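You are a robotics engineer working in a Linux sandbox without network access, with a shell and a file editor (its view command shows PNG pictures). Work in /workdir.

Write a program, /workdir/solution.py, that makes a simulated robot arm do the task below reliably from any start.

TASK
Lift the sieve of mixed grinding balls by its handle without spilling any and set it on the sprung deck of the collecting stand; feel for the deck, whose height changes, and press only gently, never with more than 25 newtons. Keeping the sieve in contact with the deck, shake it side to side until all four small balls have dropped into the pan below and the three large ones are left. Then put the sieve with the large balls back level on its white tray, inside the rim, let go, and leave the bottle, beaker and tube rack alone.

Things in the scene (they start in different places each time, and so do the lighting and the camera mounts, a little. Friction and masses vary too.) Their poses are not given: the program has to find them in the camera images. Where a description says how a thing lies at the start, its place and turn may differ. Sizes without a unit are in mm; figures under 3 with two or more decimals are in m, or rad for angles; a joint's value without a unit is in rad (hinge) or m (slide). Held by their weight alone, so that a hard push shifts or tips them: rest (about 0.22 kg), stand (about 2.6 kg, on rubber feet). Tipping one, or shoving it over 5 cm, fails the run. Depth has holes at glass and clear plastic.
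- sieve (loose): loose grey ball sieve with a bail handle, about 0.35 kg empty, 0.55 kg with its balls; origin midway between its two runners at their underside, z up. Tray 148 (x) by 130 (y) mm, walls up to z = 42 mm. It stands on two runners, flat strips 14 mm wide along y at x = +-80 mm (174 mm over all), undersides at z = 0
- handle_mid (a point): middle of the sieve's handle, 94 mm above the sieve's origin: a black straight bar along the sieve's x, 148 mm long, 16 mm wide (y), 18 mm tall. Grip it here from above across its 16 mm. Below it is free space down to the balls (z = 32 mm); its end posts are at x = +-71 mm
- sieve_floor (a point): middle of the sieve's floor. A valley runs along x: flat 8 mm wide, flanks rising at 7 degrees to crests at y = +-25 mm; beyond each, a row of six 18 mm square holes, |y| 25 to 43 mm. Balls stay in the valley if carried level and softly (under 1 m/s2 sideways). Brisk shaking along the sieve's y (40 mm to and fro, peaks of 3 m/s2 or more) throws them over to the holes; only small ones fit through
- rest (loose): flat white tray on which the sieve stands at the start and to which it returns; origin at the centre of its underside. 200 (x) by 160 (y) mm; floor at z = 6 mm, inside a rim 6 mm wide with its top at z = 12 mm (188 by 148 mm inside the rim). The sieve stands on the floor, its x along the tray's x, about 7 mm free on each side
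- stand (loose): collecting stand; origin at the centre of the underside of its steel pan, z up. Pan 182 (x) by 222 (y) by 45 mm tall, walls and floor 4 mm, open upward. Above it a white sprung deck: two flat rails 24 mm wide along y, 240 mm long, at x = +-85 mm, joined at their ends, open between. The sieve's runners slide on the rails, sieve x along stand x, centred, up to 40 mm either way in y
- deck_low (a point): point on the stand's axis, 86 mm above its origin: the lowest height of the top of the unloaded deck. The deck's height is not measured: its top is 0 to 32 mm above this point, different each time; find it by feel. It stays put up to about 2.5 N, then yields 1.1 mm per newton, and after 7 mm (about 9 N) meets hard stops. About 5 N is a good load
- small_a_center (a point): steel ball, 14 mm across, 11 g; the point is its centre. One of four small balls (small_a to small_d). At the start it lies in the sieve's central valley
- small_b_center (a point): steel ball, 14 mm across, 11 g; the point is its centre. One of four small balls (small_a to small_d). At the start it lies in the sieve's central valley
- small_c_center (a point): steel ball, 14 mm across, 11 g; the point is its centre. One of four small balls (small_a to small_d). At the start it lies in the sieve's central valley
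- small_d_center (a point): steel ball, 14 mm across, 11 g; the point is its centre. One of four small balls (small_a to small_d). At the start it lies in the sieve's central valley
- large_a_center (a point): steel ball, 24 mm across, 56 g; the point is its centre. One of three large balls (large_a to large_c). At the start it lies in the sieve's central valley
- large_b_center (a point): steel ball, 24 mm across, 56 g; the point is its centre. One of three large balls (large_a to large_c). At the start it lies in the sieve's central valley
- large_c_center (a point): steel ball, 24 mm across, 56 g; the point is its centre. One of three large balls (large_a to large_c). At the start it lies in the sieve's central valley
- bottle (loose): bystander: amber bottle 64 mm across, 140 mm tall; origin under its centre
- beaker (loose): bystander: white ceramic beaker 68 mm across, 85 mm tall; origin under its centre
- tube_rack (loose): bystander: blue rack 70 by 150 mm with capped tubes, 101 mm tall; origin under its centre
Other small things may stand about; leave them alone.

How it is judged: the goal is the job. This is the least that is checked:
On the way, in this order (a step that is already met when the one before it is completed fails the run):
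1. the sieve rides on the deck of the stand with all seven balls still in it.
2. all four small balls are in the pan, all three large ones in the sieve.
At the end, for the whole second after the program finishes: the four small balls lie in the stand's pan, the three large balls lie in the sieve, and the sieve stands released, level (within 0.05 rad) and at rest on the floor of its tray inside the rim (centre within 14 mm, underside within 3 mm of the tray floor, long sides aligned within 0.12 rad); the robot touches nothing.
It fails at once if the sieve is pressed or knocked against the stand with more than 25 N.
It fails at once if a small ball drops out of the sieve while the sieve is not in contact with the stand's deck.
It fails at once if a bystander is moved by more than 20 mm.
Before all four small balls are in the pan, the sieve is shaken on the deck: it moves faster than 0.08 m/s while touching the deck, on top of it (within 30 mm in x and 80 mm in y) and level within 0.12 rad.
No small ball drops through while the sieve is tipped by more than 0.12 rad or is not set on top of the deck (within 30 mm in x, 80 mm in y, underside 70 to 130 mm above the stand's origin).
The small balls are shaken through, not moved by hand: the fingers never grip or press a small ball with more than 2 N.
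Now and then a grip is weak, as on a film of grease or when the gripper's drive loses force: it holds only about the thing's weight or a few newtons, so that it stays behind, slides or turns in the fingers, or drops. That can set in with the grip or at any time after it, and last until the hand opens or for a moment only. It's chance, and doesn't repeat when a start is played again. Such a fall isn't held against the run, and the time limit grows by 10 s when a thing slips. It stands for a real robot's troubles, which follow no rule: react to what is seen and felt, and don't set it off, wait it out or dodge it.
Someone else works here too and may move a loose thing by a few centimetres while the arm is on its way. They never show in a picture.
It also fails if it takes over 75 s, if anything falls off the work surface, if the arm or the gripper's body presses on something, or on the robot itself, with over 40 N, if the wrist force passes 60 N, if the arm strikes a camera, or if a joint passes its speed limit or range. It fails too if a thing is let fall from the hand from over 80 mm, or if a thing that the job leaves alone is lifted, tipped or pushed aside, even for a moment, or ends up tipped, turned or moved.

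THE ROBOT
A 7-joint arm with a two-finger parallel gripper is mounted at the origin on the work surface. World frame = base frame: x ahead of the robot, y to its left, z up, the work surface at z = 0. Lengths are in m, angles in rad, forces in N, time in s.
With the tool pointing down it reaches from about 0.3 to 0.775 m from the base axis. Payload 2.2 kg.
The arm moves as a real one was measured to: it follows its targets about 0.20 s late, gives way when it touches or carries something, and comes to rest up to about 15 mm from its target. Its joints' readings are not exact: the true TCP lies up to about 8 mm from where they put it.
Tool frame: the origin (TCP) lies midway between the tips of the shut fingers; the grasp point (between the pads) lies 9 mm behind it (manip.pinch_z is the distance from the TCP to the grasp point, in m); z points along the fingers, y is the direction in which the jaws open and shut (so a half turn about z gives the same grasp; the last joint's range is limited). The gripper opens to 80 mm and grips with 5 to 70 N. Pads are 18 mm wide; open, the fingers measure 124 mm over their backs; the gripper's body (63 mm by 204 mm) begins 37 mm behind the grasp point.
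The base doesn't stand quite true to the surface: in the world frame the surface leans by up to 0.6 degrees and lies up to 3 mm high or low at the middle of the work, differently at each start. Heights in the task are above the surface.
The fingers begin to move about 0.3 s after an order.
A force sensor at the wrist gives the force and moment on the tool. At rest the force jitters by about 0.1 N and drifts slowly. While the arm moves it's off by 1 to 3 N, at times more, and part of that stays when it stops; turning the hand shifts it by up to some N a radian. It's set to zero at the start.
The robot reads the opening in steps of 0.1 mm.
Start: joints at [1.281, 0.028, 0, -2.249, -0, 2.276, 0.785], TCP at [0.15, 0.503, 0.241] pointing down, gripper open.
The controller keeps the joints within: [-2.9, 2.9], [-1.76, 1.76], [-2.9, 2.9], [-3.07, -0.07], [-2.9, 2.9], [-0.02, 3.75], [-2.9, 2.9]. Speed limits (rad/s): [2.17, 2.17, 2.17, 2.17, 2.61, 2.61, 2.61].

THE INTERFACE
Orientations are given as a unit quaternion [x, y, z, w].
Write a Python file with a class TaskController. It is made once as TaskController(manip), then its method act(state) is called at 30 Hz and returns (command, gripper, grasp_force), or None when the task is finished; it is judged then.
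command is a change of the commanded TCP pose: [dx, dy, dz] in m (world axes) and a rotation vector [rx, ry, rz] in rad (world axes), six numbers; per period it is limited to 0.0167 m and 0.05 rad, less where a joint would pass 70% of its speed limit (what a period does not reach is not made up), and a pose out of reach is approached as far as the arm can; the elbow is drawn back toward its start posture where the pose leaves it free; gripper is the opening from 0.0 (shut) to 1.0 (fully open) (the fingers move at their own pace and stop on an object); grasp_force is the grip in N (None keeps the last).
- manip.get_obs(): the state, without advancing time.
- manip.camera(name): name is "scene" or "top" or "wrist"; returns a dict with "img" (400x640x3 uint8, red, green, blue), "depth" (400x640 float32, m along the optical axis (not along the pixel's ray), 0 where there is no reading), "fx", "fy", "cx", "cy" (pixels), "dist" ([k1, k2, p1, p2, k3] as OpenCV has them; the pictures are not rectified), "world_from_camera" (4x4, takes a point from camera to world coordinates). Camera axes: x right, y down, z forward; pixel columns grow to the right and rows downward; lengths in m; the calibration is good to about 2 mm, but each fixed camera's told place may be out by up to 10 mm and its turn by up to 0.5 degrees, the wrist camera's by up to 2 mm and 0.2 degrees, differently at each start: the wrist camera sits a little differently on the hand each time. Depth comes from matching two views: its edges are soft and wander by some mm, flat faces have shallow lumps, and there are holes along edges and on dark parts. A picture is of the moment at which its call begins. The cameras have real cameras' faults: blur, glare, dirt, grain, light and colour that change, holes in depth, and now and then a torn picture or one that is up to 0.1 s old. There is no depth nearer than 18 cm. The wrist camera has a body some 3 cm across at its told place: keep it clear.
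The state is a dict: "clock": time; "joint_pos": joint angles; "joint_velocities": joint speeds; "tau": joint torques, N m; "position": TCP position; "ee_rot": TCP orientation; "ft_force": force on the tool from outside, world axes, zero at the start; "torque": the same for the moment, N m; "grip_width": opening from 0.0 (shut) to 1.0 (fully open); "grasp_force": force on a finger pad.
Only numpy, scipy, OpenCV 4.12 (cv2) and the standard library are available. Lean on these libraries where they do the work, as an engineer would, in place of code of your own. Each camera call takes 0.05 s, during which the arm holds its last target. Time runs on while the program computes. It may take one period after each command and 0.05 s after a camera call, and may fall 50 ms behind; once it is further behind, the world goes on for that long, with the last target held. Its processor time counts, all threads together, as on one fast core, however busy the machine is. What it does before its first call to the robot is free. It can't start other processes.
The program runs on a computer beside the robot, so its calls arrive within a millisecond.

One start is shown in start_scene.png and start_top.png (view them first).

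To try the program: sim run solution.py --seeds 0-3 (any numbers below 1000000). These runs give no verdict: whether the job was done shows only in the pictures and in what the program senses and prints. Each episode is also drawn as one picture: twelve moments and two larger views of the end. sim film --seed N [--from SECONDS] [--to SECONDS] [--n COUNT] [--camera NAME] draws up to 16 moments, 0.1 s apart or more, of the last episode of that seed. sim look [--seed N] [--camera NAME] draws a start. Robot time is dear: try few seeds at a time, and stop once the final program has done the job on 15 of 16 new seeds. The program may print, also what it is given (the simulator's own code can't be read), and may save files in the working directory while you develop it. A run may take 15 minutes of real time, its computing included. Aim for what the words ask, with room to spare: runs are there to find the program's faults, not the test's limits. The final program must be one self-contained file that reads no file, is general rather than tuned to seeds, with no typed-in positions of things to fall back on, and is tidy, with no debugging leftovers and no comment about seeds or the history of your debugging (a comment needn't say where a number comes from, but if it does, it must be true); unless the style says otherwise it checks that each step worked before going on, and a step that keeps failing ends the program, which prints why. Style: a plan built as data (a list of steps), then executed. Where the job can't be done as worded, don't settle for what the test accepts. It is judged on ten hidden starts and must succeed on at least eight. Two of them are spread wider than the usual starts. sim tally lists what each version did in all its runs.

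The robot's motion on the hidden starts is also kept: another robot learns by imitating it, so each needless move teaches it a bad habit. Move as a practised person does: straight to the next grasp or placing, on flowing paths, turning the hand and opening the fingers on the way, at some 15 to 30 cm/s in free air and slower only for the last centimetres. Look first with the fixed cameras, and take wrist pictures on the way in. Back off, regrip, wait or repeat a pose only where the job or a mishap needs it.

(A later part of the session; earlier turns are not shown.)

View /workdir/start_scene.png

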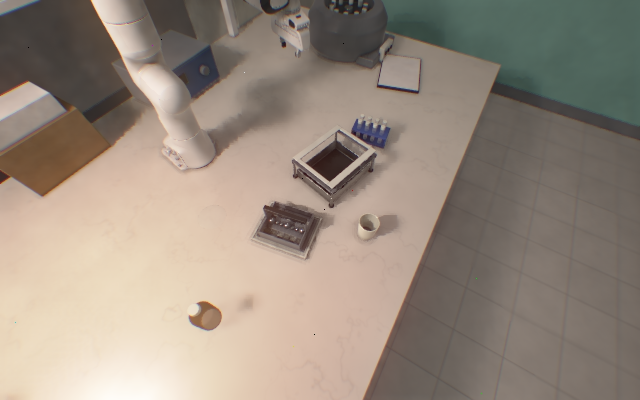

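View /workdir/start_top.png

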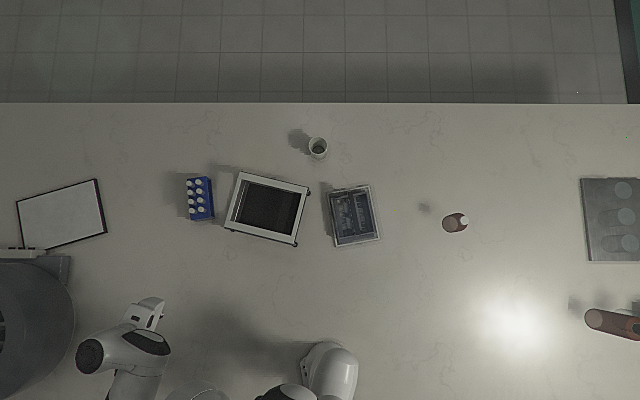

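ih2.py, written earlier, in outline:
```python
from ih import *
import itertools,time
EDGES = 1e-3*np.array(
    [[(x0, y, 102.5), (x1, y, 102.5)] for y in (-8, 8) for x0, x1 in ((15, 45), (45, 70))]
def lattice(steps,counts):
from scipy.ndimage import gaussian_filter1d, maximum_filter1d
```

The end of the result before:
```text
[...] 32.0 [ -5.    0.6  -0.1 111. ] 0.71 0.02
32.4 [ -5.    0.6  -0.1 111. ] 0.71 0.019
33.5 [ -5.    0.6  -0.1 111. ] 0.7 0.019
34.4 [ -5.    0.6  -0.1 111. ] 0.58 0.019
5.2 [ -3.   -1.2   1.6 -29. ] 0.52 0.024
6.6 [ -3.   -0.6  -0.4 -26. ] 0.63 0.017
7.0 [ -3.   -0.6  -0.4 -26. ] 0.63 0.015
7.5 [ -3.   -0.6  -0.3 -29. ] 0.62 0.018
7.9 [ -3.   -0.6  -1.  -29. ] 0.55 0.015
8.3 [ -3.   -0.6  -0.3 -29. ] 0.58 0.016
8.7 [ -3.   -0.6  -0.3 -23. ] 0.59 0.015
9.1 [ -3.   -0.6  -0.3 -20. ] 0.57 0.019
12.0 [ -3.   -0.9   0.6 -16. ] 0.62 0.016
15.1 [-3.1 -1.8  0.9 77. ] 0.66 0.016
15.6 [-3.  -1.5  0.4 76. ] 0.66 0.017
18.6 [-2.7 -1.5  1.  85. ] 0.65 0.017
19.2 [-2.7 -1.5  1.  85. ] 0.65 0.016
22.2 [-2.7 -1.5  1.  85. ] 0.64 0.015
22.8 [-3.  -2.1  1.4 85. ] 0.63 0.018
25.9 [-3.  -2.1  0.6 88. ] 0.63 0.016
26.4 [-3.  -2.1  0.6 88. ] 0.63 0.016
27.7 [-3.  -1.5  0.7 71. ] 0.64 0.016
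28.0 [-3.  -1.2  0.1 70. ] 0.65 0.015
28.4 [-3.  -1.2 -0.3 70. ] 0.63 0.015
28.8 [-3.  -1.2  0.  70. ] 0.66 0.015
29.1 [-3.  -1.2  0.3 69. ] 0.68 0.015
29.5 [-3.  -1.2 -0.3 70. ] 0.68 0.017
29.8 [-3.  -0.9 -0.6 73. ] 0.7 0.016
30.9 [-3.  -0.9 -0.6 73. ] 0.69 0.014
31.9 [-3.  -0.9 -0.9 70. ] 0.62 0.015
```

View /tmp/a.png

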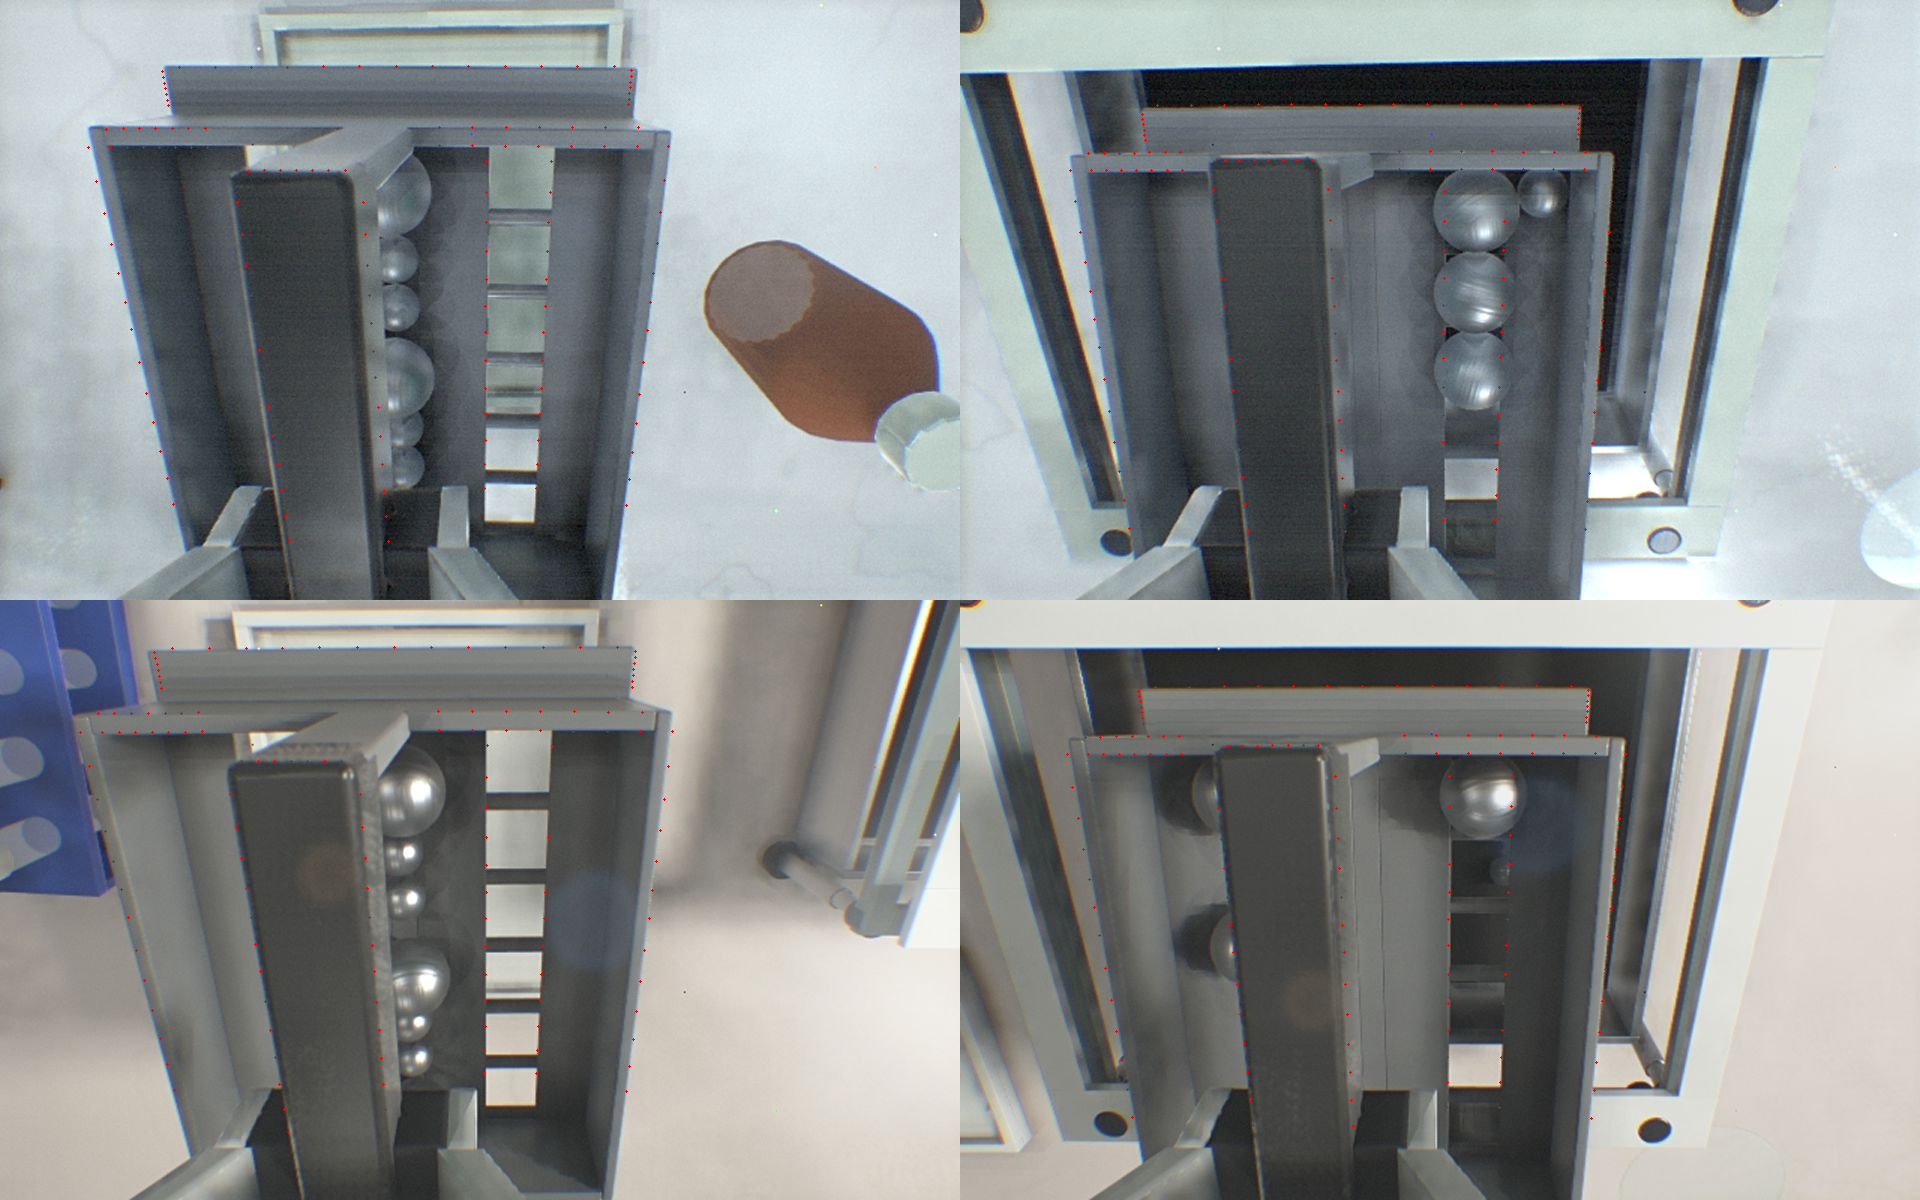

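```bash
cd /workdir; cat > bl.py <<'E'
from ih2 import *
def corners(lo,hi): return np.array(list(itertools.product(*zip(lo,hi))))*1e-3
def spots():
    xs=np.arange(-63,63.1,1.)
    return np.array([(x,y,15 if abs(y)<10 else 17.6+.12*(abs(y)-43)) for y in np.r_[-55:-44:1.,-6:6.1:1.,45:55.1:1.] for x in xs])*1e-3
S=spots()
def balls(v,o,d):
    gray=cv2.GaussianBlur(np.log(cv2.cvtColor(v.img,cv2.COLOR_RGB2GRAY).astype(np.float32)+8),(0,0),1.1)
    gx,gy=cv2.Sobel(gray,-1,1,0,scale=1/8),cv2.Sobel(gray,-1,0,1,scale=1/8)
    clear=np.ones(gray.shape,np.float32)
    for b in(corners((-20,-8.5,85),(74,8.5,103)),corners((67,-8,42),(74,8,103)),corners((-20,-24,84),(10,24,110)),corners((69.5,-65,41),(74,65,42))):
        cv2.fillConvexPoly(clear,cv2.convexHull(proj(v,s2w(o,d,b)).astype(np.int32)),0)
    C=s2w(o,d,S);ray=C-v.eye;ray/=np.linalg.norm(ray,axis=1,keepdims=True)
    a=np.cross(ray,v.R[:,0]);a/=np.linalg.norm(a,axis=1,keepdims=True);b=np.cross(ray,a)
    c=proj(v,C);A=proj(v,C+.007*a)-c;B=proj(v,C+.007*b)-c
    th=np.arange(32)*np.pi/16;r=A[:,None]*np.cos(th)[:,None]+B[:,None]*np.sin(th)[:,None]
    px=(c[:,None]+r).astype(np.float32);r/=np.linalg.norm(r,axis=2,keepdims=True)
    G=cv2.remap(np.dstack([gx,gy,clear]),px,None,cv2.INTER_LINEAR)
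    gr=G[...,0]*r[...,0]+G[...,1]*r[...,1];m2=G[...,0]**2+G[...,1]**2
    eps=2*np.median(m2)
    w=G[...,2]>.99
    s=((2*gr**2-m2)/(m2+eps)*w).sum(1)/np.sqrt(32*np.maximum(w.sum(1),14))
    return s,c
def peaks(s,n=5):
    s=s.copy();out=[]
    for _ in range(n):
        i=s.argmax();out.append((i,s[i]));s[np.linalg.norm(S-S[i],axis=1)<.011]=-1
    return out
if __name__=='__main__':
  ims=[]
  for dn in sys.argv[1:]:
    log,pics=load(dn)
    for i,(n,o,c) in enumerate(pics):
        if n!='wrist' or o['grasp_force']<20: continue
        v=View(n,c);d,sc=fit(v,o,np.zeros(4));t=time.time();s,px=balls(v,o,d)
        print(round(o['clock'],1),[(int(S[j,0]*1e3),int(S[j,1]*1e3),round(float(q),2)) for j,q in peaks(s)],round(time.time()-t,3))
E
python3 bl.py 174771 174594
```

```text
7.0 [(19, 0, 0.65), (34, -1, 0.46), (-41, 0, 0.42), (-12, 1, 0.38), (-24, 0, 0.36)] 0.024
8.5 [(19, 3, 0.5), (35, 2, 0.46), (-38, 3, 0.45), (-51, 55, 0.42), (50, -1, 0.35)] 0.022
8.9 [(20, 2, 0.56), (-37, 2, 0.47), (-50, 55, 0.43), (36, 2, 0.42), (56, -3, 0.36)] 0.022
9.3 [(23, -5, 0.67), (-35, -6, 0.61), (-6, -5, 0.52), (39, -6, 0.5), (52, -4, 0.4)] 0.023
9.7 [(26, -5, 0.65), (40, -6, 0.52), (-23, -5, 0.5), (0, 1, 0.49), (-50, 55, 0.47)] 0.025
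10.2 [(41, -5, 0.55), (26, -6, 0.45), (53, -4, 0.43), (-50, 55, 0.43), (-6, -5, 0.43)] 0.027
10.6 [(-50, 55, 0.48), (33, -6, 0.43), (-32, -3, 0.38), (12, 3, 0.38), (55, -48, 0.35)] 0.025
11.0 [(41, -2, 0.51), (-50, 55, 0.46), (-25, -2, 0.39), (19, -1, 0.35), (53, -49, 0.35)] 0.022
14.2 [(41, -4, 0.52), (-49, 55, 0.46), (-20, 0, 0.39), (54, -48, 0.38), (56, -2, 0.38)] 0.022
17.3 [(63, -53, 0.51), (-39, 52, 0.45), (57, 46, 0.3), (45, -48, 0.25), (13, -47, 0.24)] 0.023
17.8 [(63, -53, 0.51), (-39, 52, 0.44), (58, 45, 0.3), (45, -48, 0.25), (-23, 55, 0.23)] 0.022
20.9 [(63, -55, 0.52), (57, 46, 0.29), (46, -52, 0.26), (19, -50, 0.23), (8, -51, 0.21)] 0.023
21.4 [(63, -53, 0.47), (-39, 52, 0.46), (57, 45, 0.29), (43, -50, 0.27), (19, -50, 0.26)] 0.022
24.5 [(63, -53, 0.47), (-39, 52, 0.46), (57, 46, 0.3), (45, -48, 0.26), (15, -47, 0.23)] 0.024
25.0 [(-39, 52, 0.46), (63, -52, 0.46), (57, 46, 0.31), (43, -50, 0.3), (10, -48, 0.23)] 0.022
28.1 [(-39, 52, 0.46), (63, -53, 0.42), (57, 46, 0.3), (45, -48, 0.29), (12, -47, 0.24)] 0.021
28.6 [(63, -52, 0.41), (-38, 52, 0.39), (45, -48, 0.29), (58, 46, 0.29), (15, -47, 0.24)] 0.022
29.9 [(47, -52, 0.47), (55, 2, 0.31), (41, 45, 0.3), (59, 50, 0.27), (-25, -49, 0.27)] 0.022
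30.2 [(63, -53, 0.55), (-41, 53, 0.41), (56, 45, 0.32), (-10, -50, 0.26), (11, -48, 0.25)] 0.022
30.6 [(63, -53, 0.52), (-40, 52, 0.42), (55, 46, 0.31), (46, -50, 0.25), (10, -48, 0.23)] 0.025
30.9 [(63, -53, 0.54), (-24, 55, 0.32), (-39, 51, 0.31), (56, 46, 0.29), (-5, -49, 0.26)] 0.024
31.3 [(63, -53, 0.54), (-56, -48, 0.39), (-39, 52, 0.34), (-28, 51, 0.31), (57, 45, 0.27)] 0.023
31.7 [(63, -53, 0.39), (-56, -49, 0.36), (-39, 52, 0.3), (58, 45, 0.26), (-41, -50, 0.25)] 0.023
32.0 [(63, -53, 0.4), (-55, -50, 0.37), (-39, 52, 0.3), (58, 45, 0.23), (-24, 45, 0.23)] 0.022
32.4 [(-56, -50, 0.36), (63, -53, 0.35), (-39, 52, 0.29), (57, 46, 0.23), (14, -48, 0.22)] 0.022
33.5 [(63, -53, 0.36), (-48, -49, 0.28), (-39, 52, 0.27), (-24, 46, 0.27), (59, 46, 0.23)] 0.023
34.4 [(63, -53, 0.43), (-57, -50, 0.31), (-39, 52, 0.29), (-24, 52, 0.25), (60, 48, 0.24)] 0.023
5.2 [(36, 1, 0.53), (-5, -2, 0.52), (59, -4, 0.51), (-37, 1, 0.46), (21, 1, 0.44)] 0.024
6.6 [(-7, -6, 0.58), (53, -6, 0.56), (34, 0, 0.52), (-39, 0, 0.51), (20, 0, 0.48)] 0.025
7.0 [(49, -3, 0.53), (34, 0, 0.47), (-11, -3, 0.47), (-41, 1, 0.45), (-24, 0, 0.44)] 0.025
7.5 [(42, 1, 0.61), (-13, -1, 0.6), (9, 4, 0.43), (25, 3, 0.31), (-44, 5, 0.3)] 0.025
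7.9 [(-13, -1, 0.61), (41, -2, 0.6), (8, 5, 0.37), (-45, 4, 0.35), (-28, 5, 0.34)] 0.025
8.3 [(-10, 0, 0.66), (45, 1, 0.64), (-25, 4, 0.42), (14, 3, 0.41), (26, 4, 0.39)] 0.025
8.7 [(3, -4, 0.54), (37, -1, 0.45), (56, -3, 0.44), (-13, -1, 0.43), (-28, -2, 0.41)] 0.024
9.1 [(56, -3, 0.46), (27, -2, 0.42), (38, -2, 0.41), (3, -6, 0.41), (-25, -3, 0.41)] 0.026
12.0 [(55, -4, 0.5), (37, -1, 0.47), (1, -4, 0.45), (-26, -3, 0.43), (26, -3, 0.42)] 0.025
15.1 [(14, 51, 0.47), (55, 51, 0.31), (-4, 48, 0.28), (-63, -53, 0.28), (-49, -46, 0.26)] 0.024
15.6 [(13, 51, 0.49), (55, 51, 0.31), (30, 51, 0.28), (-63, -53, 0.27), (-5, 48, 0.27)] 0.025
18.6 [(13, 51, 0.45), (56, 50, 0.33), (61, -53, 0.28), (-4, 47, 0.27), (-61, -53, 0.26)] 0.024
19.2 [(12, 50, 0.46), (56, 50, 0.32), (-4, 48, 0.27), (61, -53, 0.26), (30, 51, 0.26)] 0.024
22.2 [(15, 51, 0.47), (55, 49, 0.3), (55, -53, 0.28), (-4, 48, 0.27), (30, 51, 0.26)] 0.025
22.8 [(14, 51, 0.48), (-4, 48, 0.32), (59, 51, 0.3), (55, -52, 0.29), (31, 51, 0.26)] 0.025
25.9 [(15, 52, 0.46), (-4, 48, 0.36), (55, -52, 0.31), (56, 51, 0.31), (33, 48, 0.29)] 0.024
26.4 [(14, 51, 0.45), (-4, 48, 0.36), (55, -52, 0.31), (56, 51, 0.3), (33, 48, 0.27)] 0.024
27.7 [(13, 51, 0.46), (55, 50, 0.33), (-5, 47, 0.27), (61, -53, 0.25), (31, 51, 0.25)] 0.026
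28.0 [(13, 51, 0.48), (55, 50, 0.33), (48, -53, 0.29), (31, 51, 0.26), (34, -49, 0.25)] 0.024
28.4 [(14, 52, 0.47), (57, 51, 0.35), (55, -53, 0.28), (-62, -53, 0.27), (-5, 48, 0.26)] 0.024
28.8 [(14, 52, 0.52), (55, 51, 0.33), (-63, -53, 0.27), (31, 51, 0.25), (38, -55, 0.23)] 0.025
29.1 [(12, 53, 0.51), (55, 51, 0.36), (-49, -49, 0.27), (56, -5, 0.26), (38, 45, 0.25)] 0.026
29.5 [(13, 54, 0.5), (55, 51, 0.33), (56, -5, 0.28), (39, -47, 0.27), (31, 51, 0.24)] 0.023
29.8 [(11, 53, 0.48), (55, 53, 0.36), (39, 46, 0.24), (-50, -50, 0.23), (56, -5, 0.22)] 0.025
30.9 [(11, 53, 0.47), (55, 53, 0.33), (55, -55, 0.26), (39, 46, 0.25), (-6, 47, 0.24)] 0.024
31.9 [(13, 54, 0.48), (55, 51, 0.34), (39, 45, 0.26), (-52, -49, 0.25), (-5, 48, 0.25)] 0.028
```

```bash
cd /workdir; cat > solution.py <<'E'
"""Sift the small grinding balls into the stand's pan and put the sieve back on its tray.

The fixed cameras find the sieve and the stand. From then on the wrist camera measures the
target and the sieve's seat in the fingers in the same picture, so that the arm's own errors
cancel, and the wrist force finds the deck and the tray floor. The job is the list PLAN; a step
whose check fails raises a Mishap that names the steps which put it right.

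Lengths are in m, angles in rad, forces in N. A "place" is (x, y, yaw) on the work surface.
"""
import itertools
from collections import Counter, deque, namedtuple
from dataclasses import dataclass
from functools import lru_cache

import cv2
import numpy as np
from scipy.ndimage import gaussian_filter1d, maximum_filter1d
from scipy.spatial.transform import Rotation

cv2.setNumThreads(1)

# ---------------------------------------------------------------------------------------------
# The plan

Step = namedtuple("Step", "action args", defaults=[()])

SIFTING = [Step("carry", ("stand",)), Step("set_down", ("stand",)), Step("sift")]
RETURN = [Step("carry", ("tray",)), Step("set_down", ("tray",)), Step("let_go"), Step("inspect")]
PLAN = [Step("survey"), Step("grasp"), *SIFTING, *RETURN]

# Remedies. After one, the plan resumes with SIFTING, or with RETURN once the sifting is done.
REGRASP = [Step("let_go"), Step("find_sieve"), Step("grasp")]
PUT_BACK = [Step("carry", ("origin",)), Step("set_down", ("origin",)), *REGRASP]
MAX_TRIES = 4


class Mishap(Exception):
    """A failed check, with the steps that put it right."""

    def __init__(self, reason, remedy=()):
        super().__init__(reason)
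        self.remedy = list(remedy)


# ---------------------------------------------------------------------------------------------
# Sizes and settings

HANDLE_MID = np.array([0, 0, 0.094])    # in the sieve's frame
HANDLE_TOP = 0.103
WALL_TOP = 0.042
TRAY_FLOOR = 0.006
TRAY_RIM = 0.012
DECK_MID = 0.102                        # middle of the range of deck heights
SIEVE_WEIGHT = 5.3

# A level face as the depth shows it: half sizes of its outline and of its opening, and how far
# below its top a reading still belongs to it.
Face = namedtuple("Face", "outer inner drop")
HANDLE = Face((0.074, 0.008), None, 0.010)
WALLS = Face((0.074, 0.065), (0.070, 0.061), 0.007)
DECK = Face((0.097, 0.120), (0.073, 0.108), 0.014)
TRAY = Face((0.100, 0.080), None, 0.0085)

# A search for a face: how far from the guess, at which turns, on what grid.
Search = namedtuple("Search", "reach turns cell")
EVERYWHERE = Search((0.27, 0.50), tuple(np.radians(np.arange(-90, 90, 5))), 0.006)
AROUND = Search((0.07, 0.07), tuple(np.radians(np.arange(-16, 17, 4))), 0.004)
CLOSELY = Search((0.008, 0.008), tuple(np.radians(np.arange(-3, 3.1, 1.5))), 0.002)
WORKSPACE = np.array([0.54, 0.0, 0.0])  # middle of the arm's reach, where EVERYWHERE is centred

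# Edges of the sieve that the wrist camera sees while the handle is held (sieve's frame).
SIEVE_EDGES = 1e-3 * np.array(
    [[(a, y, 102.5), (b, y, 102.5)] for y in (-8, 8) for a, b in ((15, 45), (45, 70))]
    + [[(74, -6, 102.5), (74, 6, 102.5)]]
    + [[(87, a, 3), (87, b, 3)] for a, b in ((-60, 0), (0, 60))]
    + [[(77, y, 3), (86, y, 3)] for y in (-65, 65)]
    + [[(a, y, 42), (b, y, 42)] for y in (-65, 65) for a, b in ((-30, 25), (25, 70))]
    + [[(x, a, 42), (x, b, 42)] for x in (70, 74) for a, b in ((-58, -14), (38, 60))]
    + [[(a, y, 10), (b, y, 10)] for y in (-25, -43) for a, b in ((-50, 10), (10, 62))])

PERIOD = 1 / 30
LAG = 0.23              # the arm is this far behind its reference
GRIP_FORCE = 70.0
FREE_SPEED = 0.29
CARRY_SPEED = 0.22
VIEW_HEIGHT = 0.14      # fingertips above the handle, for the depth to show all of it
CLEARANCE = 0.032       # runners above what they pass over
HOVER = 0.011           # runners above their support, where feeling begins
LOAD = 5.2
SHAKE_HZ = 1.6
SHAKE_STROKE = 0.044    # commanded amplitude; the arm follows about three quarters of it
SHAKE_SKEW = 0.11       # slant of the strokes, which rolls a ball out from behind a large one
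SHAKE_CYCLES = 5
MAX_BOUTS = 4


# ---------------------------------------------------------------------------------------------
# Geometry

def turn(angle):
    c, s = np.cos(angle), np.sin(angle)
    return np.array([[c, -s], [s, c]])


def nearest_turn(yaw, wanted):
    """Of yaw and its half turns, the one nearest to wanted."""
    return wanted + (yaw - wanted + np.pi / 2) % np.pi - np.pi / 2


def within(xy, place, half):
    return (np.abs((xy - place[:2]) @ turn(place[2])) <= half).all(axis=-1)


def grid(half, cell):
    nx, ny = np.round(np.asarray(half) / cell).astype(int)
    return cell * np.dstack(np.meshgrid(np.arange(-nx, nx + 1), np.arange(-ny, ny + 1),
                                        indexing="ij"))


def lattice(steps, counts):
    return np.array(list(itertools.product(*(s * np.arange(-n, n + 1)
                                             for s, n in zip(steps, counts)))))


def corners(low, high):
    return np.array(list(itertools.product(*zip(low, high))))


def tilted(angles):
    return Rotation.from_euler("xyz", angles)


FLIP = tilted([np.pi, 0, 0])            # from the sieve's axes to the tool's


@dataclass
class Thing:
    """A place, the surface there as z = plane @ (x, y, 1), and the height of the thing's top."""
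    place: np.ndarray
    plane: np.ndarray
    top: float

    def point(self, height):
        return np.r_[self.place[:2], self.plane @ [*self.place[:2], 1] + height]

    @property
    def angles(self):
        """Roll, pitch and yaw of a body that stands flat there."""
        along, across = self.plane[:2] @ turn(self.place[2])
        return np.array([across, -along, self.place[2]])


def sieve_points(hand, seat, points):
    """World positions of points of the sieve.

    hand is the grasp point and the roll, pitch and yaw of the hand, zero when it points down;
    seat is the shift and turn of the handle's middle away from that pose.
    """
    local = (points - HANDLE_MID) @ tilted(seat[3:]).as_matrix().T + seat[:3]
    return local @ tilted(hand[3:]).as_matrix().T + hand[:3]


# ---------------------------------------------------------------------------------------------
# Seeing

@lru_cache(maxsize=None)
def stencil(face, cell, angle):
    """+1 on the face and -1 on a margin beside it."""
    margin = max(0.010, 4 * cell)
    xy = np.abs(grid(np.full(2, np.hypot(*face.outer) + margin), cell) @ turn(angle))

    def box(half, grow):
        if half is None:
            return 0
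        return np.clip(0.5 + (np.add(half, grow) - xy) / (2 * cell), 0, 1).prod(axis=-1)

    solid = box(face.outer, 0) - box(face.inner, 0)
    near = box(face.outer, margin) - box(face.inner, -margin)
    return (2 * solid - near).astype(np.float32)


Match = namedtuple("Match", "thing fit seen")

SEAT_SEARCH = [  # candidate changes of the seat, and the width in pixels an edge is allowed
    (lattice((0.002, 0.0015, 0.002, 0, 0.015, 0), (8, 2, 6, 0, 11, 0)), 3),
    (lattice((0.001, 0.0007, 0.001, 0, 0.008, 0.007), (2, 2, 3, 0, 3, 2)), 1.5),
    (lattice((0.0004, 0.0004, 0.0004, 0.008, 0.004, 0.003), (1, 2, 2, 2, 2, 1)), 1),
]


class View:
    """One picture, with the height of every pixel above the work surface."""

    rays = {}

    def __init__(self, name, shot, avoid=()):
        self.img, self.dist, depth = shot["img"], shot["dist"], shot["depth"]
        self.focal = np.array([shot["fx"], shot["fy"]])
        self.centre = np.array([shot["cx"], shot["cy"]])
        self.axes, self.eye = shot["world_from_camera"][:3, :3], shot["world_from_camera"][:3, 3]
        if name not in self.rays:
            xy = (np.dstack(np.indices(depth.shape)[::-1]) - self.centre) / self.focal
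            self.rays[name] = np.dstack([xy / self.bulge(xy), np.ones(depth.shape)]).astype("f4")
        rays, sparse = self.rays[name], np.s_[::4, ::4]
        self.cloud = (rays[sparse] * depth[sparse][..., None])[depth[sparse] > 0]
        self.cloud = self.cloud @ self.axes.T + self.eye
        self.plane = self.fit_surface(avoid)
        up = np.r_[-self.plane[:2], 1]
        self.height = (rays @ (up @ self.axes).astype("f4")) * depth
        self.height += up @ self.eye - self.plane[2]
        self.height[depth <= 0] = np.nan

    def bulge(self, xy):
        r2 = np.minimum((xy * xy).sum(axis=-1, keepdims=True), 2)
        return 1 + r2 * (self.dist[0] + r2 * (self.dist[1] + r2 * self.dist[4]))

    def project(self, points):
        p = (points - self.eye) @ self.axes
        xy = p[..., :2] / p[..., 2:]
        return (xy * self.bulge(xy) * self.focal + self.centre).astype("f4")

    def fit_surface(self, avoid):
        """The plane of the work surface, leaving out the places in avoid."""
        p = self.cloud
        keep = (np.abs(p[:, 2]) < 0.035) & within(p[:, :2], WORKSPACE, (0.45, 0.65))
        for place in avoid:
            keep &= ~within(p[:, :2], place, (0.115, 0.13))
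        if keep.sum() < 100:
            return np.zeros(3)
        basis, z = np.c_[p[keep, :2], np.ones(keep.sum())], p[keep, 2]
        plane = np.array([0, 0, np.median(z)])
        for tolerance in (0.012, 0.006, 0.003, 0.003):
            on = np.abs(basis @ plane - z) < tolerance
            plane = np.linalg.lstsq(basis[on], z[on], rcond=None)[0]
        return plane

    def hide(self, points):
        """Discard the depth on and just beside the convex body that points span."""
        hull = cv2.convexHull(self.project(points).astype(np.int32))
        mask = cv2.fillConvexPoly(np.zeros(self.height.shape, np.uint8), hull, 1)
        self.height[cv2.dilate(mask, np.ones((7, 7), np.uint8)) > 0] = np.nan

    def heights(self, xy, level):
        """The heights seen in the direction of the points xy at that level."""
        z = xy @ self.plane[:2] + self.plane[2] + level
        return cv2.remap(self.height, self.project(np.dstack([xy, z])), None, cv2.INTER_NEAREST,
                         borderValue=np.nan)

    def match(self, face, level, guess, search, slack=0.0, skip=None):
        """Find a face in a level slice of the depth; what is hidden counts neither way."""
        reach, turns, cell = search
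        size = len(stencil(face, cell, 0.0))
        xy = grid(np.add(reach, size // 2 * cell), cell) @ turn(guess[2]).T + guess[:2]
        above, drop = self.heights(xy, level) - level, face.drop + slack
        seen = above < max(drop, 0.01)
        if skip is not None:
            seen &= ~within(xy, skip, (0.115, 0.14))
        evidence = np.where(seen, np.clip((above + drop) / 0.002, -1, 1), 0).astype("f4")
        score = np.array([cv2.matchTemplate(evidence, stencil(face, cell, a), cv2.TM_CCORR)
                          for a in turns])
        shifts = grid(reach, cell)
        if search is not EVERYWHERE:    # in a direction that the view leaves open, stay put
            score -= 0.002 * np.linalg.norm(shifts, axis=-1) / cell ** 2
        best = np.array(np.unravel_index(score.argmax(), score.shape))
        fine = best.astype(float)
        for axis, step in enumerate(np.eye(3, dtype=int)):
            if 0 < best[axis] < score.shape[axis] - 1:
                low, mid, high = (score[tuple(best + k * step)] for k in (-1, 0, 1))
                fine[axis] += 0.5 * (high - low) / max(2 * mid - low - high, 1e-6)
        place = np.r_[guess[:2] + turn(guess[2]) @ (shifts[0, 0] + fine[1:] * cell),
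                      guess[2] + np.interp(fine[0], range(len(turns)), turns)]

        window = np.s_[best[1]:best[1] + size, best[2]:best[2] + size]
        evidence, seen, shape = evidence[window], seen[window], stencil(face, cell, turns[best[0]])
        on, off = shape > 0.5, shape < -0.5
        fit = (evidence[on].sum() / max(seen[on].sum(), 1)
               - evidence[off].sum() / max(seen[off].sum(), 1)) / 2
        tops = above[window][on & (evidence > 0)]
        top = level + (np.percentile(tops, 65) if len(tops) else 0)
        return Match(Thing(place, self.plane, top), fit, seen[on].mean())

    def find(self, face, level, guess, slack=0.0):
        rough = self.match(face, level, guess, AROUND, slack)
        return self.match(face, level, rough.thing.place, CLOSELY, slack)

    def log_grey(self):
        return np.log(cv2.cvtColor(self.img, cv2.COLOR_RGB2GRAY).astype("f4") + 8)

    def fit_seat(self, hand, seat):
        """How the sieve sits in the hand, from its edges: it is too near for the depth."""
        grey, span = self.log_grey(), 80
        across = np.arange(-span, span + 1, dtype="f4")[:, None]
        along = np.linspace(SIEVE_EDGES[:, 0], SIEVE_EDGES[:, 1], 24, axis=1)
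        for changes, width in SEAT_SEARCH:
            pixels = self.project(sieve_points(hand, seat, along))
            normal = (pixels[:, -1] - pixels[:, 0])[:, ::-1] * np.float32([1, -1])
            normal /= np.linalg.norm(normal, axis=1, keepdims=True)
            middles = [self.project(sieve_points(hand, seat + nudge, along[:, 12]))
                       for nudge in 1e-3 * np.eye(6)]
            jacobian = ((middles - pixels[:, 12]) * normal).sum(axis=-1) / 1e-3
            strips = (pixels[:, :, None] + normal[:, None, None] * across)
            profile = cv2.remap(grey, strips.reshape(-1, len(across), 2), None, cv2.INTER_LINEAR,
                                borderMode=cv2.BORDER_REPLICATE)
            profile = profile.reshape(*along.shape[:2], -1).mean(axis=1)
            edge = np.abs(gaussian_filter1d(profile, 1.0, order=1))
            edge = maximum_filter1d(edge / (edge + 0.04), 3 if width > 2 else 1)
            edge = gaussian_filter1d(edge, 0.6 * width)
            offsets = np.clip(np.rint(changes @ jacobian).astype(int) + span, 0, 2 * span)
            score = edge[np.arange(len(edge)), offsets].mean(axis=1)
            score -= 0.05 * np.linalg.norm(changes * [10, 10, 10, 1, 1, 1], axis=1)
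            seat = seat + changes[score.argmax()]
        return seat, score.max()

    def ball_in_held_sieve(self, hand, seat):
        return False

    def ball_in_standing_sieve(self, sieve):
        return False


# ---------------------------------------------------------------------------------------------
# Moving

class Path:
    """A reference pose made of overlapping smooth strokes, so that moves flow into each other."""

    def __init__(self, pose):
        self.base, self.strokes = pose, []

    def at(self, t):
        def eased(u):
            return 0 if u <= 0 else u ** 3 - u ** 4 / 2 if u < 1 else u - 0.5

        return self.base + sum(rate * ramp * (eased((t - on) / ramp) - eased((t - off) / ramp))
                               for on, off, ramp, rate in self.strokes)

    @property
    def end(self):
        return max((off + ramp for _, off, ramp, _ in self.strokes), default=0.0)

    @property
    def goal(self):
        return self.at(self.end)

    def add(self, start, duration, shift, ramp=0.8):
        ramp = min(ramp, duration / 2)
        cruise = duration - ramp
        self.strokes.append((start, start + cruise, ramp, np.asarray(shift) / cruise))

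    def brake(self, t):
        self.strokes = [(on, min(off, t), ramp, rate) for on, off, ramp, rate in self.strokes
                        if on < t]


UP = np.array([0, 0, 1.0, 0, 0, 0])


class Arm:
    """Follows a Path with the grasp point, trimming away what friction and load leave over."""

    def __init__(self, state, pinch_z):
        self.pinch = np.array([0, 0, pinch_z])
        self.position, self.rotation = state["position"], Rotation.from_quat(state["ee_rot"])
        self.forces = deque(maxlen=120)
        self.sense(state)
        self.path = Path(self.pose)
        self.trim = np.zeros(6)
        self.trimming = np.ones(6)      # per axis; zero where the hand is in contact
        self.wobble = np.zeros(3)
        self.opening = 1.0

    def sense(self, state):
        self.state, self.time = state, state["clock"]
        rotation = Rotation.from_quat(state["ee_rot"])
        self.pose = np.r_[state["position"] - rotation.apply(self.pinch),
                          (rotation * FLIP).as_euler("xyz")]
        self.forces.append(state["ft_force"][2])

    def force(self, count):
        """Median of the latest readings of the upward force."""
        return np.median(list(self.forces)[-count:])

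    def command(self):
        due = self.time - LAG
        rate = (self.path.at(due + 0.1) - self.path.at(due - 0.1)) / 0.2
        calm = 1 / (1 + np.sum((rate * [1, 1, 1, 0.2, 0.2, 0.2] / 0.07) ** 2))
        gain = 2.0 * np.array([calm, calm, calm, 1, 1, calm]) * self.trimming
        limit = np.repeat([0.03, 0.06], 3)
        self.trim = np.clip(self.trim + gain * PERIOD * (self.path.at(due) - self.pose),
                            -limit, limit)

        wanted = self.path.at(self.time) + self.trim
        rotation = tilted(wanted[3:]) * FLIP
        shift = wanted[:3] + self.wobble + rotation.apply(self.pinch) - self.position
        twist = (rotation * self.rotation.inv()).as_rotvec()
        shift *= 0.0166 / max(np.linalg.norm(shift), 0.0166)
        twist *= 0.035 / max(np.linalg.norm(twist), 0.035)
        self.position = self.position + shift
        self.rotation = Rotation.from_rotvec(twist) * self.rotation
        return np.r_[shift, twist], self.opening, GRIP_FORCE


# ---------------------------------------------------------------------------------------------
# The job. Each step is a generator that yields once per control period.

class TaskController:
    def __init__(self, manip):
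        for face, search in itertools.product((HANDLE, WALLS, DECK, TRAY), (AROUND, CLOSELY)):
            for angle in search.turns:
                stencil(face, search.cell, angle)
        for face, angle in itertools.product((HANDLE, DECK), EVERYWHERE.turns):
            stencil(face, EVERYWHERE.cell, angle)
        self.manip = manip
        self.arm = None
        self.sieve = None
        self.supports = {}              # "tray" and "stand"
        self.origin = "tray"            # the support that the sieve last stood on
        self.obstacles = None
        self.seats = deque(maxlen=3)
        self.first_seat = None
        self.hanging_force = None       # the force reading with the sieve hanging free
        self.slipped = self.sifted = False
        self.steps = self.execute(PLAN)

    def act(self, state):
        if self.arm is None:
            self.arm = Arm(state, self.manip.pinch_z)
        self.arm.sense(state)
        try:
            next(self.steps)
        except StopIteration:
            return None
        return self.arm.command()

    def execute(self, plan):
        todo, failures = deque(plan), Counter()
        while todo:
            step = todo.popleft()
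            try:
                yield from getattr(self, step.action)(*step.args)
            except Mishap as mishap:
                failures[step] += 1
                print(f"{self.arm.time:.1f} s, {step.action}: {mishap}")
                if not mishap.remedy or failures[step] >= MAX_TRIES:
                    print("Giving up:", mishap)
                    return
                self.arm.path.brake(self.arm.time)
                todo = deque(mishap.remedy + ([] if self.sifted else SIFTING) + RETURN)
        print("Done: the small balls are sifted out and the sieve is back on its tray.")

    # -- helpers ------------------------------------------------------------------------------

    def look(self, name="wrist"):
        """Take a picture; returns it and the hand's pose at that moment."""
        hand, shot = self.arm.pose, self.manip.camera(name)
        view = View(name, shot, [thing.place for thing in self.supports.values()])
        self.arm.sense(self.manip.get_obs())
        return view, hand

    def wait(self, duration):
        end = self.arm.time + duration
        while self.arm.time < end:
            yield

    def steer(self, goal, duration=0.5):
        """Bend the path to a new goal."""
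        arm = self.arm
        arm.path.add(arm.time, duration, goal - arm.path.goal)

    @property
    def seat(self):
        return np.median(self.seats, axis=0)

    def floor(self, name):
        return TRAY_FLOOR if name == "tray" else self.supports[name].top

    def hand_over(self, name, gap):
        """The hand's pose that holds the sieve level and centred, gap above a support."""
        support, seat = self.supports[name], self.seat
        angles = support.angles - [0, np.clip(seat[4], -0.15, 0.15), seat[5]]
        handle = support.point(self.floor(name) + gap) + tilted(support.angles).apply(HANDLE_MID)
        return np.r_[handle - tilted(angles).apply(seat[:3]), angles]

    def misfit(self, name):
        """How far the held sieve is from standing on a support: x, y, z in its axes, and yaw."""
        off = self.arm.pose - self.hand_over(name, 0)
        return np.r_[off[:2] @ turn(self.supports[name].place[2]), off[2], off[5]]

    def aligned(self, name, leeway=1.0):
        return (np.abs(self.misfit(name)[[0, 1, 3]]) < leeway * np.array([0.003, 0.004, 0.025])).all()

    def check_grip(self):
        state = self.arm.state
        if state["grip_width"] < 0.1:
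            raise Mishap("the sieve has left the fingers", REGRASP)
        self.slipped |= state["grasp_force"] < GRIP_FORCE / 2

    def watch(self, name):
        """Update the sieve's seat and, once it is near, the support that it is bound for."""
        view, hand = self.look()
        seat, score = view.fit_seat(hand, self.seat * [1, 1, 1, 0, 1, 0])
        self.seats.append(seat)
        moved = np.abs(self.seat - self.first_seat)[[0, 2, 4]]
        self.slipped |= (moved > (0.005, 0.005, 0.045)).any()

        old = self.supports[name]
        found = None
        if np.linalg.norm(hand[:2] - old.place[:2]) < 0.13:
            body = np.r_[corners((-0.074, -0.065, 0), (0.074, 0.065, WALL_TOP)),
                         corners((-0.087, -0.065, 0), (0.087, 0.065, 0.004))]
            view.hide(sieve_points(hand, self.seat, body))
            found = view.find(*((TRAY, TRAY_RIM) if name == "tray" else (DECK, old.top)), old.place)
            if found.fit > 0.7 and found.seen > (0.03 if name == "tray" else 0.1):
                self.supports[name] = found.thing
        self.note("watch", seat, score, found, self.misfit(name))
        return view, hand

    def note(self, *a):
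        pass

    def feel(self, gain, limit):
        """Move up or down toward the wanted load for one period; returns the load."""
        load = self.arm.force(3) - self.hanging_force
        self.arm.path.base = self.arm.path.base + UP * PERIOD * np.clip(gain * (load - LOAD),
                                                                        -limit, limit)
        return load

    # -- steps --------------------------------------------------------------------------------

    def survey(self):
        """Find the stand and the sieve with a fixed camera."""
        for name in ("top", "scene", "top", "scene"):
            view, _ = self.look(name)
            deck = view.match(DECK, DECK_MID, WORKSPACE, EVERYWHERE, slack=0.016)
            handle = view.match(HANDLE, TRAY_FLOOR + HANDLE_TOP, WORKSPACE, EVERYWHERE,
                                slack=0.02, skip=deck.thing.place)
            self.note("survey", deck, handle)
            if min(deck.fit, handle.fit) > 0.7 and min(deck.seen, handle.seen) > 0.4:
                break
            yield
        else:
            raise Mishap("the fixed cameras do not show the sieve and the stand")
        sieve, stand = handle.thing.place, deck.thing.place
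        sieve[2] = nearest_turn(sieve[2], np.arctan2(sieve[1], sieve[0]))
        stand[2] = nearest_turn(stand[2], sieve[2])
        level = np.zeros(3)
        self.sieve = Thing(sieve, level, TRAY_FLOOR + HANDLE_TOP)
        self.supports = {"tray": Thing(sieve.copy(), level, TRAY_RIM),
                         "stand": Thing(stand, level, deck.thing.top + 0.005)}
        xy = grid(EVERYWHERE.reach, 0.005) + WORKSPACE[:2]
        height = view.heights(xy, 0.13)
        tall = (height > 0.09) & (height < 0.2) & ~within(xy, sieve, (0.1, 0.08))
        self.obstacles = np.c_[xy[tall], height[tall]]

    def grasp(self):
        """Fly to the handle, correcting from the wrist camera on the way in, and grip it."""
        arm = self.arm

        def on_handle():
            return np.r_[self.sieve.point(self.sieve.top - HANDLE_TOP + HANDLE_MID[2]),
                         self.sieve.angles]

        drop = (VIEW_HEIGHT + 0.02) * UP
        shift = on_handle() + drop - arm.path.goal
        travel = np.linalg.norm(shift[:3]) / FREE_SPEED + 0.7
        arm.path.add(arm.time, travel, shift, ramp=0.7)
        arm.path.add(arm.time + travel - 0.45, 1.35, -drop, ramp=0.6)
        arrival, sightings = arm.path.end, 0
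        arm.opening, arm.trimming[:] = 1.0, 1
        yield from self.wait(travel - 0.4)
        empty_force = arm.force(30)

        while arm.time < arrival - 0.15:
            view, hand = self.look()
            base = self.sieve.top - HANDLE_TOP
            if hand[2] - on_handle()[2] > 0.085:
                found = view.find(HANDLE, self.sieve.top, self.sieve.place)
                if found.fit > 0.75 and found.seen > 0.4:
                    self.sieve, sightings = found.thing, sightings + 1
                    tray = view.find(TRAY, TRAY_RIM, self.supports["tray"].place)
                    if tray.fit > 0.75 and tray.seen > 0.1:
                        self.supports["tray"] = tray.thing
            elif not sightings:
                raise Mishap("the wrist camera does not show the handle", REGRASP)
            else:
                found = view.find(WALLS, base + WALL_TOP, self.sieve.place)
                moved = np.linalg.norm(found.thing.place[:2] - self.sieve.place[:2]) > 0.006
                if found.fit > 0.6 and found.seen > 0.3 and moved:
                    self.sieve.place = found.thing.place
            self.note("grasp", found, arm.pose)
            self.steer(on_handle())
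            for _ in self.wait(0.15):
                if arm.force(3) - empty_force > 10:
                    raise Mishap("the fingers met something on the way down", REGRASP)
                yield

        deadline = arrival + 1.0
        while arm.time < deadline and (np.abs(arm.pose - on_handle())[:3] > 0.006).any():
            yield
        arm.opening, deadline = 0.0, arm.time + 1.5
        while arm.time < deadline and arm.state["grasp_force"] < 0.8 * GRIP_FORCE:
            if arm.state["grip_width"] < 0.9 and arm.trimming.any():
                arm.trimming[:], empty_force = 0, arm.force(5)
            yield
        if not 0.15 < arm.state["grip_width"] < 0.25 or arm.state["grasp_force"] < GRIP_FORCE / 2:
            raise Mishap("the fingers have no firm hold of the handle", REGRASP)

        off = on_handle() - arm.pose
        expected = np.array([(off[:2] @ turn(arm.pose[5]))[0], 0, off[2], 0, off[4], 0])
        self.seats.append(expected)
        for _ in range(2):
            view, hand = self.look()
            self.seats.append(view.fit_seat(hand, expected)[0])
        self.note("seat", *self.seats)
        self.first_seat, self.slipped = self.seat, False
        self.hanging_force = empty_force - SIEVE_WEIGHT
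        if abs(self.seat[0]) > 0.012 or abs(self.seat[2]) > 0.008:
            raise Mishap("the grip is off the handle's middle", REGRASP)

    def carry(self, name):
        """Take the sieve, level and softly, to hover centred over a support."""
        arm, putting_back = self.arm, name == "origin"
        name = self.origin if putting_back else name
        start, goal = arm.path.goal, self.hand_over(name, HOVER)
        distance = np.linalg.norm((goal - start)[:2])
        misfit = self.misfit(name)
        if name == "stand" and abs(misfit[2]) < HOVER and self.aligned(name, 1.7):
            return

        near = np.abs(misfit[:2]).max() < 0.06
        if near and putting_back:
            self.steer(goal, 1.0)
        else:
            top = self.floor(name) + 0.015 if near else self.tallest_between(start, goal)
            cruise = self.hand_over(name, top + CLEARANCE - self.floor(name))[2]
            rise, fall = cruise - start[2], cruise - goal[2]
            rising, falling = 0.55 + abs(rise) / 0.2, 0.65 + fall / 0.17
            travel = max(distance / CARRY_SPEED + 0.8, 1.0)
            set_off = arm.time + 0.55 * rising + 0.1
            arm.path.add(arm.time, rising, rise * UP)
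            arm.path.add(set_off, travel, (goal - start) * (1 - UP))
            arm.path.add(set_off + travel - 0.35, falling, -fall * UP)
        arrival, lifted = arm.path.end, arm.time + 0.5

        while True:
            for _ in self.wait(0.17):
                self.check_grip()
                arm.trimming[:] = arm.time > lifted
                yield
            self.watch(name)
            self.check_grip()
            if self.slipped and not putting_back and not near:
                if np.linalg.norm((arm.path.at(arm.time) - start)[:2]) < 0.03:
                    raise Mishap("the sieve slips in the fingers", PUT_BACK)
            self.steer(self.hand_over(name, HOVER))
            if arm.time > arrival and self.aligned(name, 1 + max(arm.time - arrival - 1, 0)):
                break
            if arm.time > arrival + 3:
                raise Mishap(f"the sieve does not settle over the {name}", [Step("pause")])
        if not near:
            self.hanging_force = arm.force(45)

    def tallest_between(self, start, goal):
        """Height of the tallest thing under the sieve's way, the deck at the least."""
        under = np.zeros(len(self.obstacles), bool)
        for pose in np.linspace(start, goal, 12):
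            under |= within(self.obstacles[:, :2], pose[[0, 1, 5]], (0.12, 0.10))
        heights = np.sort(self.obstacles[under, 2])
        return max(self.supports["stand"].top, heights[-8] - 0.005 if len(heights) >= 8 else 0)

    def set_down(self, name):
        """Lower by feel until the support takes the sieve's weight."""
        arm, putting_back = self.arm, name == "origin"
        name = self.origin if putting_back else name
        arm.trimming[2] = 0
        deadline, next_look, load = arm.time + 4, arm.time + 0.2, 0
        while load < LOAD - 1:
            self.check_grip()
            load = self.feel(0.009, 0.028)
            if load > 2:
                arm.trimming[:] = 0
            if arm.time > next_look and name == "stand":
                self.watch(name)
                next_look = arm.time + 0.2
                if not self.aligned(name, 2.2) and not putting_back:
                    raise Mishap("the sieve is not centred on the deck", [Step("pause")])
            if arm.time > deadline or self.misfit(name)[2] < -0.02:
                raise Mishap(f"no {name} to be felt under the sieve", [Step("pause")])
            yield
        self.origin = name
        self.note("down", self.misfit(name), arm.state["torque"], self.hanging_force)
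        if putting_back:
            return
        if name == "tray" and self.misfit(name)[2] > 0.004 and not self.slipped:
            raise Mishap("the sieve stands on the tray's rim", [Step("pause")])
        if name == "stand" and self.slipped:
            raise Mishap("the sieve has slipped in the fingers", REGRASP)

    def sift(self):
        """Shake on the deck in bouts until the wrist camera shows no small ball."""
        arm, duration = self.arm, SHAKE_CYCLES / SHAKE_HZ
        for bout in range(MAX_BOUTS):
            axes = tilted(self.supports["stand"].angles).as_matrix()
            start = arm.time
            while arm.time < start + duration:
                t = arm.time - start
                self.check_grip()
                if self.slipped:
                    duration = min(duration, t + 0.5 / SHAKE_HZ)
                swell = min(1, 2 * SHAKE_HZ * min(t, duration - t))
                skew = SHAKE_SKEW * np.clip(4 * (2 * t / duration - 1), -1, 1) * (-1) ** bout
                arm.wobble = (axes @ [skew, 1, 0] * SHAKE_STROKE * swell
                              * np.sin(2 * np.pi * SHAKE_HZ * t))
                self.feel(0.002, 0.01)
                yield
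            arm.wobble = np.zeros(3)
            for _ in self.wait(0.45):
                self.feel(0.002, 0.01)
                yield
            views = [self.watch("stand") for _ in range(2)]
            if self.slipped:
                raise Mishap("the sieve has slipped in the fingers", REGRASP)
            if not any(view.ball_in_held_sieve(hand, self.seat) for view, hand in views):
                break
        self.sifted = True

    def pause(self):
        self.arm.wobble = np.zeros(3)
        yield

    def let_go(self):
        """Open the fingers and rise to where the wrist camera shows the whole sieve."""
        arm = self.arm
        arm.opening, arm.wobble, deadline = 1.0, np.zeros(3), arm.time + 1.5
        while arm.state["grip_width"] < 0.5:
            if arm.time > deadline:
                raise Mishap("the fingers do not open")
            yield
        aside = np.r_[turn(arm.pose[5]) @ [0, -0.035], np.zeros(4)]
        top = HANDLE_TOP + VIEW_HEIGHT + self.floor(self.origin) - 0.01
        arm.path.add(arm.time, 1.1, max(top - arm.path.goal[2], 0.03) * UP)
        arm.path.add(arm.time + 0.45, 0.65, aside - arm.path.goal * [0, 0, 0, 1, 1, 0])
        yield from self.wait(0.4)
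        arm.trimming[:] = 1
        yield from self.wait(arm.path.end + 0.1 - arm.time)

    def find_sieve(self):
        """Look for the sieve wherever a mishap has left it."""
        yield

    def inspect(self):
        """Check from above that the sieve stands in its tray with no small ball in it."""
        view, _ = self.look()
        tray = view.find(TRAY, TRAY_RIM, self.supports["tray"].place)
        handle = view.find(HANDLE, TRAY_FLOOR + HANDLE_TOP, self.supports["tray"].place)
        self.note("inspect", tray, handle)
        yield
E
cat >> hook.py <<'E'
    def note(s, tag, *a):
        def f(x):
            if isinstance(x, Match): return f"<{f(x.thing.place)} top {x.thing.top*1e3:.1f} fit {x.fit:.2f} seen {x.seen:.2f}>"
            if isinstance(x, np.ndarray): return '[' + ' '.join(f'{v*1e3:.0f}' if abs(v)>.02 else f'{v*1e3:.1f}' for v in x) + ']'
            if isinstance(x, (float, np.floating)): return f'{x:.2f}'
            return str(x)
        s._notes.append(f'{s.arm.time:.2f} {tag} ' + ' '.join(map(f, a)))
E
sed -i "s/s._n = 0/s._notes = []/; s/print(fn)$/print(fn); open(fn + '\/notes', 'w').write('\\\\n'.join(s._notes) + '\\\\n')/" hook.py
cat > go.sh <<'E'
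cat solution.py hook.py > dev.py; sim run dev.py --seeds $1 | grep -v drawn
E
bash go.sh 1-3; for d in $(ls -td data/run_* | head -3); do echo $d; cat $d/notes; done
```

```text
seed 1: stopped at 3.33 s: the program stopped with an error, or used up its computing time (3.33 s, 0.06 s of it while the program computed)
  peaks (forces smoothed over 0.04 s; joint_speed as a share of its limit): {'wrist_N': 1.05, 'joint_speed': 0.34}
  printed:
    Traceback (most recent call last):
      File "/workdir/dev.py", line 775, in act
        try: r = _Base.act(s, st)
                 ~~~~~~~~~^^^^^^^
      File "/workdir/dev.py", line 430, in act
        next(self.steps)
        ~~~~^^^^^^^^^^^^
      File "/workdir/dev.py", line 440, in execute
        yield from getattr(self, step.action)(*step.args)
      File "/workdir/dev.py", line 577, in grasp
        found = view.find(HANDLE, self.sieve.top, self.sieve.place)
      File "/workdir/dev.py", line 283, in find
        rough = self.match(face, level, guess, AROUND, slack)
      File "/workdir/dev.py", line 263, in match
        score -= 0.002 * np.linalg.norm(shifts, axis=-1) / cell ** 2
    ValueError: operands could not be broadcast together with shapes (9,35,35) (37,37) (9,35,35) 
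    /workdir/data/run_180790_729
seed 2: stopped at 1.87 s: the program stopped with an error, or used up its computing time (1.87 s)
  peaks (forces smoothed over 0.04 s; joint_speed as a share of its limit): {'wrist_N': 1.01, 'joint_speed': 0.18}
  printed:
    Traceback (most recent call last):
      File "/workdir/dev.py", line 775, in act
        try: r = _Base.act(s, st)
                 ~~~~~~~~~^^^^^^^
      File "/workdir/dev.py", line 430, in act
        next(self.steps)
        ~~~~^^^^^^^^^^^^
      File "/workdir/dev.py", line 440, in execute
        yield from getattr(self, step.action)(*step.args)
      File "/workdir/dev.py", line 577, in grasp
        found = view.find(HANDLE, self.sieve.top, self.sieve.place)
      File "/workdir/dev.py", line 283, in find
        rough = self.match(face, level, guess, AROUND, slack)
      File "/workdir/dev.py", line 263, in match
        score -= 0.002 * np.linalg.norm(shifts, axis=-1) / cell ** 2
    ValueError: operands could not be broadcast together with shapes (9,35,35) (37,37) (9,35,35) 
    /workdir/data/run_180777_730
seed 3: stopped at 3.37 s: the program stopped with an error, or used up its computing time (3.37 s)
  peaks (forces smoothed over 0.04 s; joint_speed as a share of its limit): {'wrist_N': 1.03, 'joint_speed': 0.35}; upsets: ['stand was moved 25 mm at 1.6 s']
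  printed:
    Traceback (most recent call last):
      File "/workdir/dev.py", line 775, in act
        try: r = _Base.act(s, st)
                 ~~~~~~~~~^^^^^^^
      File "/workdir/dev.py", line 430, in act
        next(self.steps)
        ~~~~^^^^^^^^^^^^
      File "/workdir/dev.py", line 440, in execute
        yield from getattr(self, step.action)(*step.args)
      File "/workdir/dev.py", line 577, in grasp
        found = view.find(HANDLE, self.sieve.top, self.sieve.place)
      File "/workdir/dev.py", line 283, in find
        rough = self.match(face, level, guess, AROUND, slack)
      File "/workdir/dev.py", line 263, in match
        score -= 0.002 * np.linalg.norm(shifts, axis=-1) / cell ** 2
    ValueError: operands could not be broadcast together with shapes (9,35,35) (37,37) (9,35,35) 
    /workdir/data/run_180793_732
3 run
data/run_180793_732
0.05 survey <[455 185 -165] top 111.0 fit 0.98 seen 0.85> <[565 -245 69] top 94.3 fit 0.95 seen 1.00>
data/run_180790_729
0.05 survey <[432 118 -35] top 98.5 fit 0.93 seen 0.92> <[557 -241 238] top 99.0 fit 0.88 seen 1.00>
data/run_180777_730
0.05 survey <[503 -53 -213] top 98.3 fit 0.93 seen 0.92> <[495 260 -187] top 100.9 fit 0.91 seen 0.82>
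```

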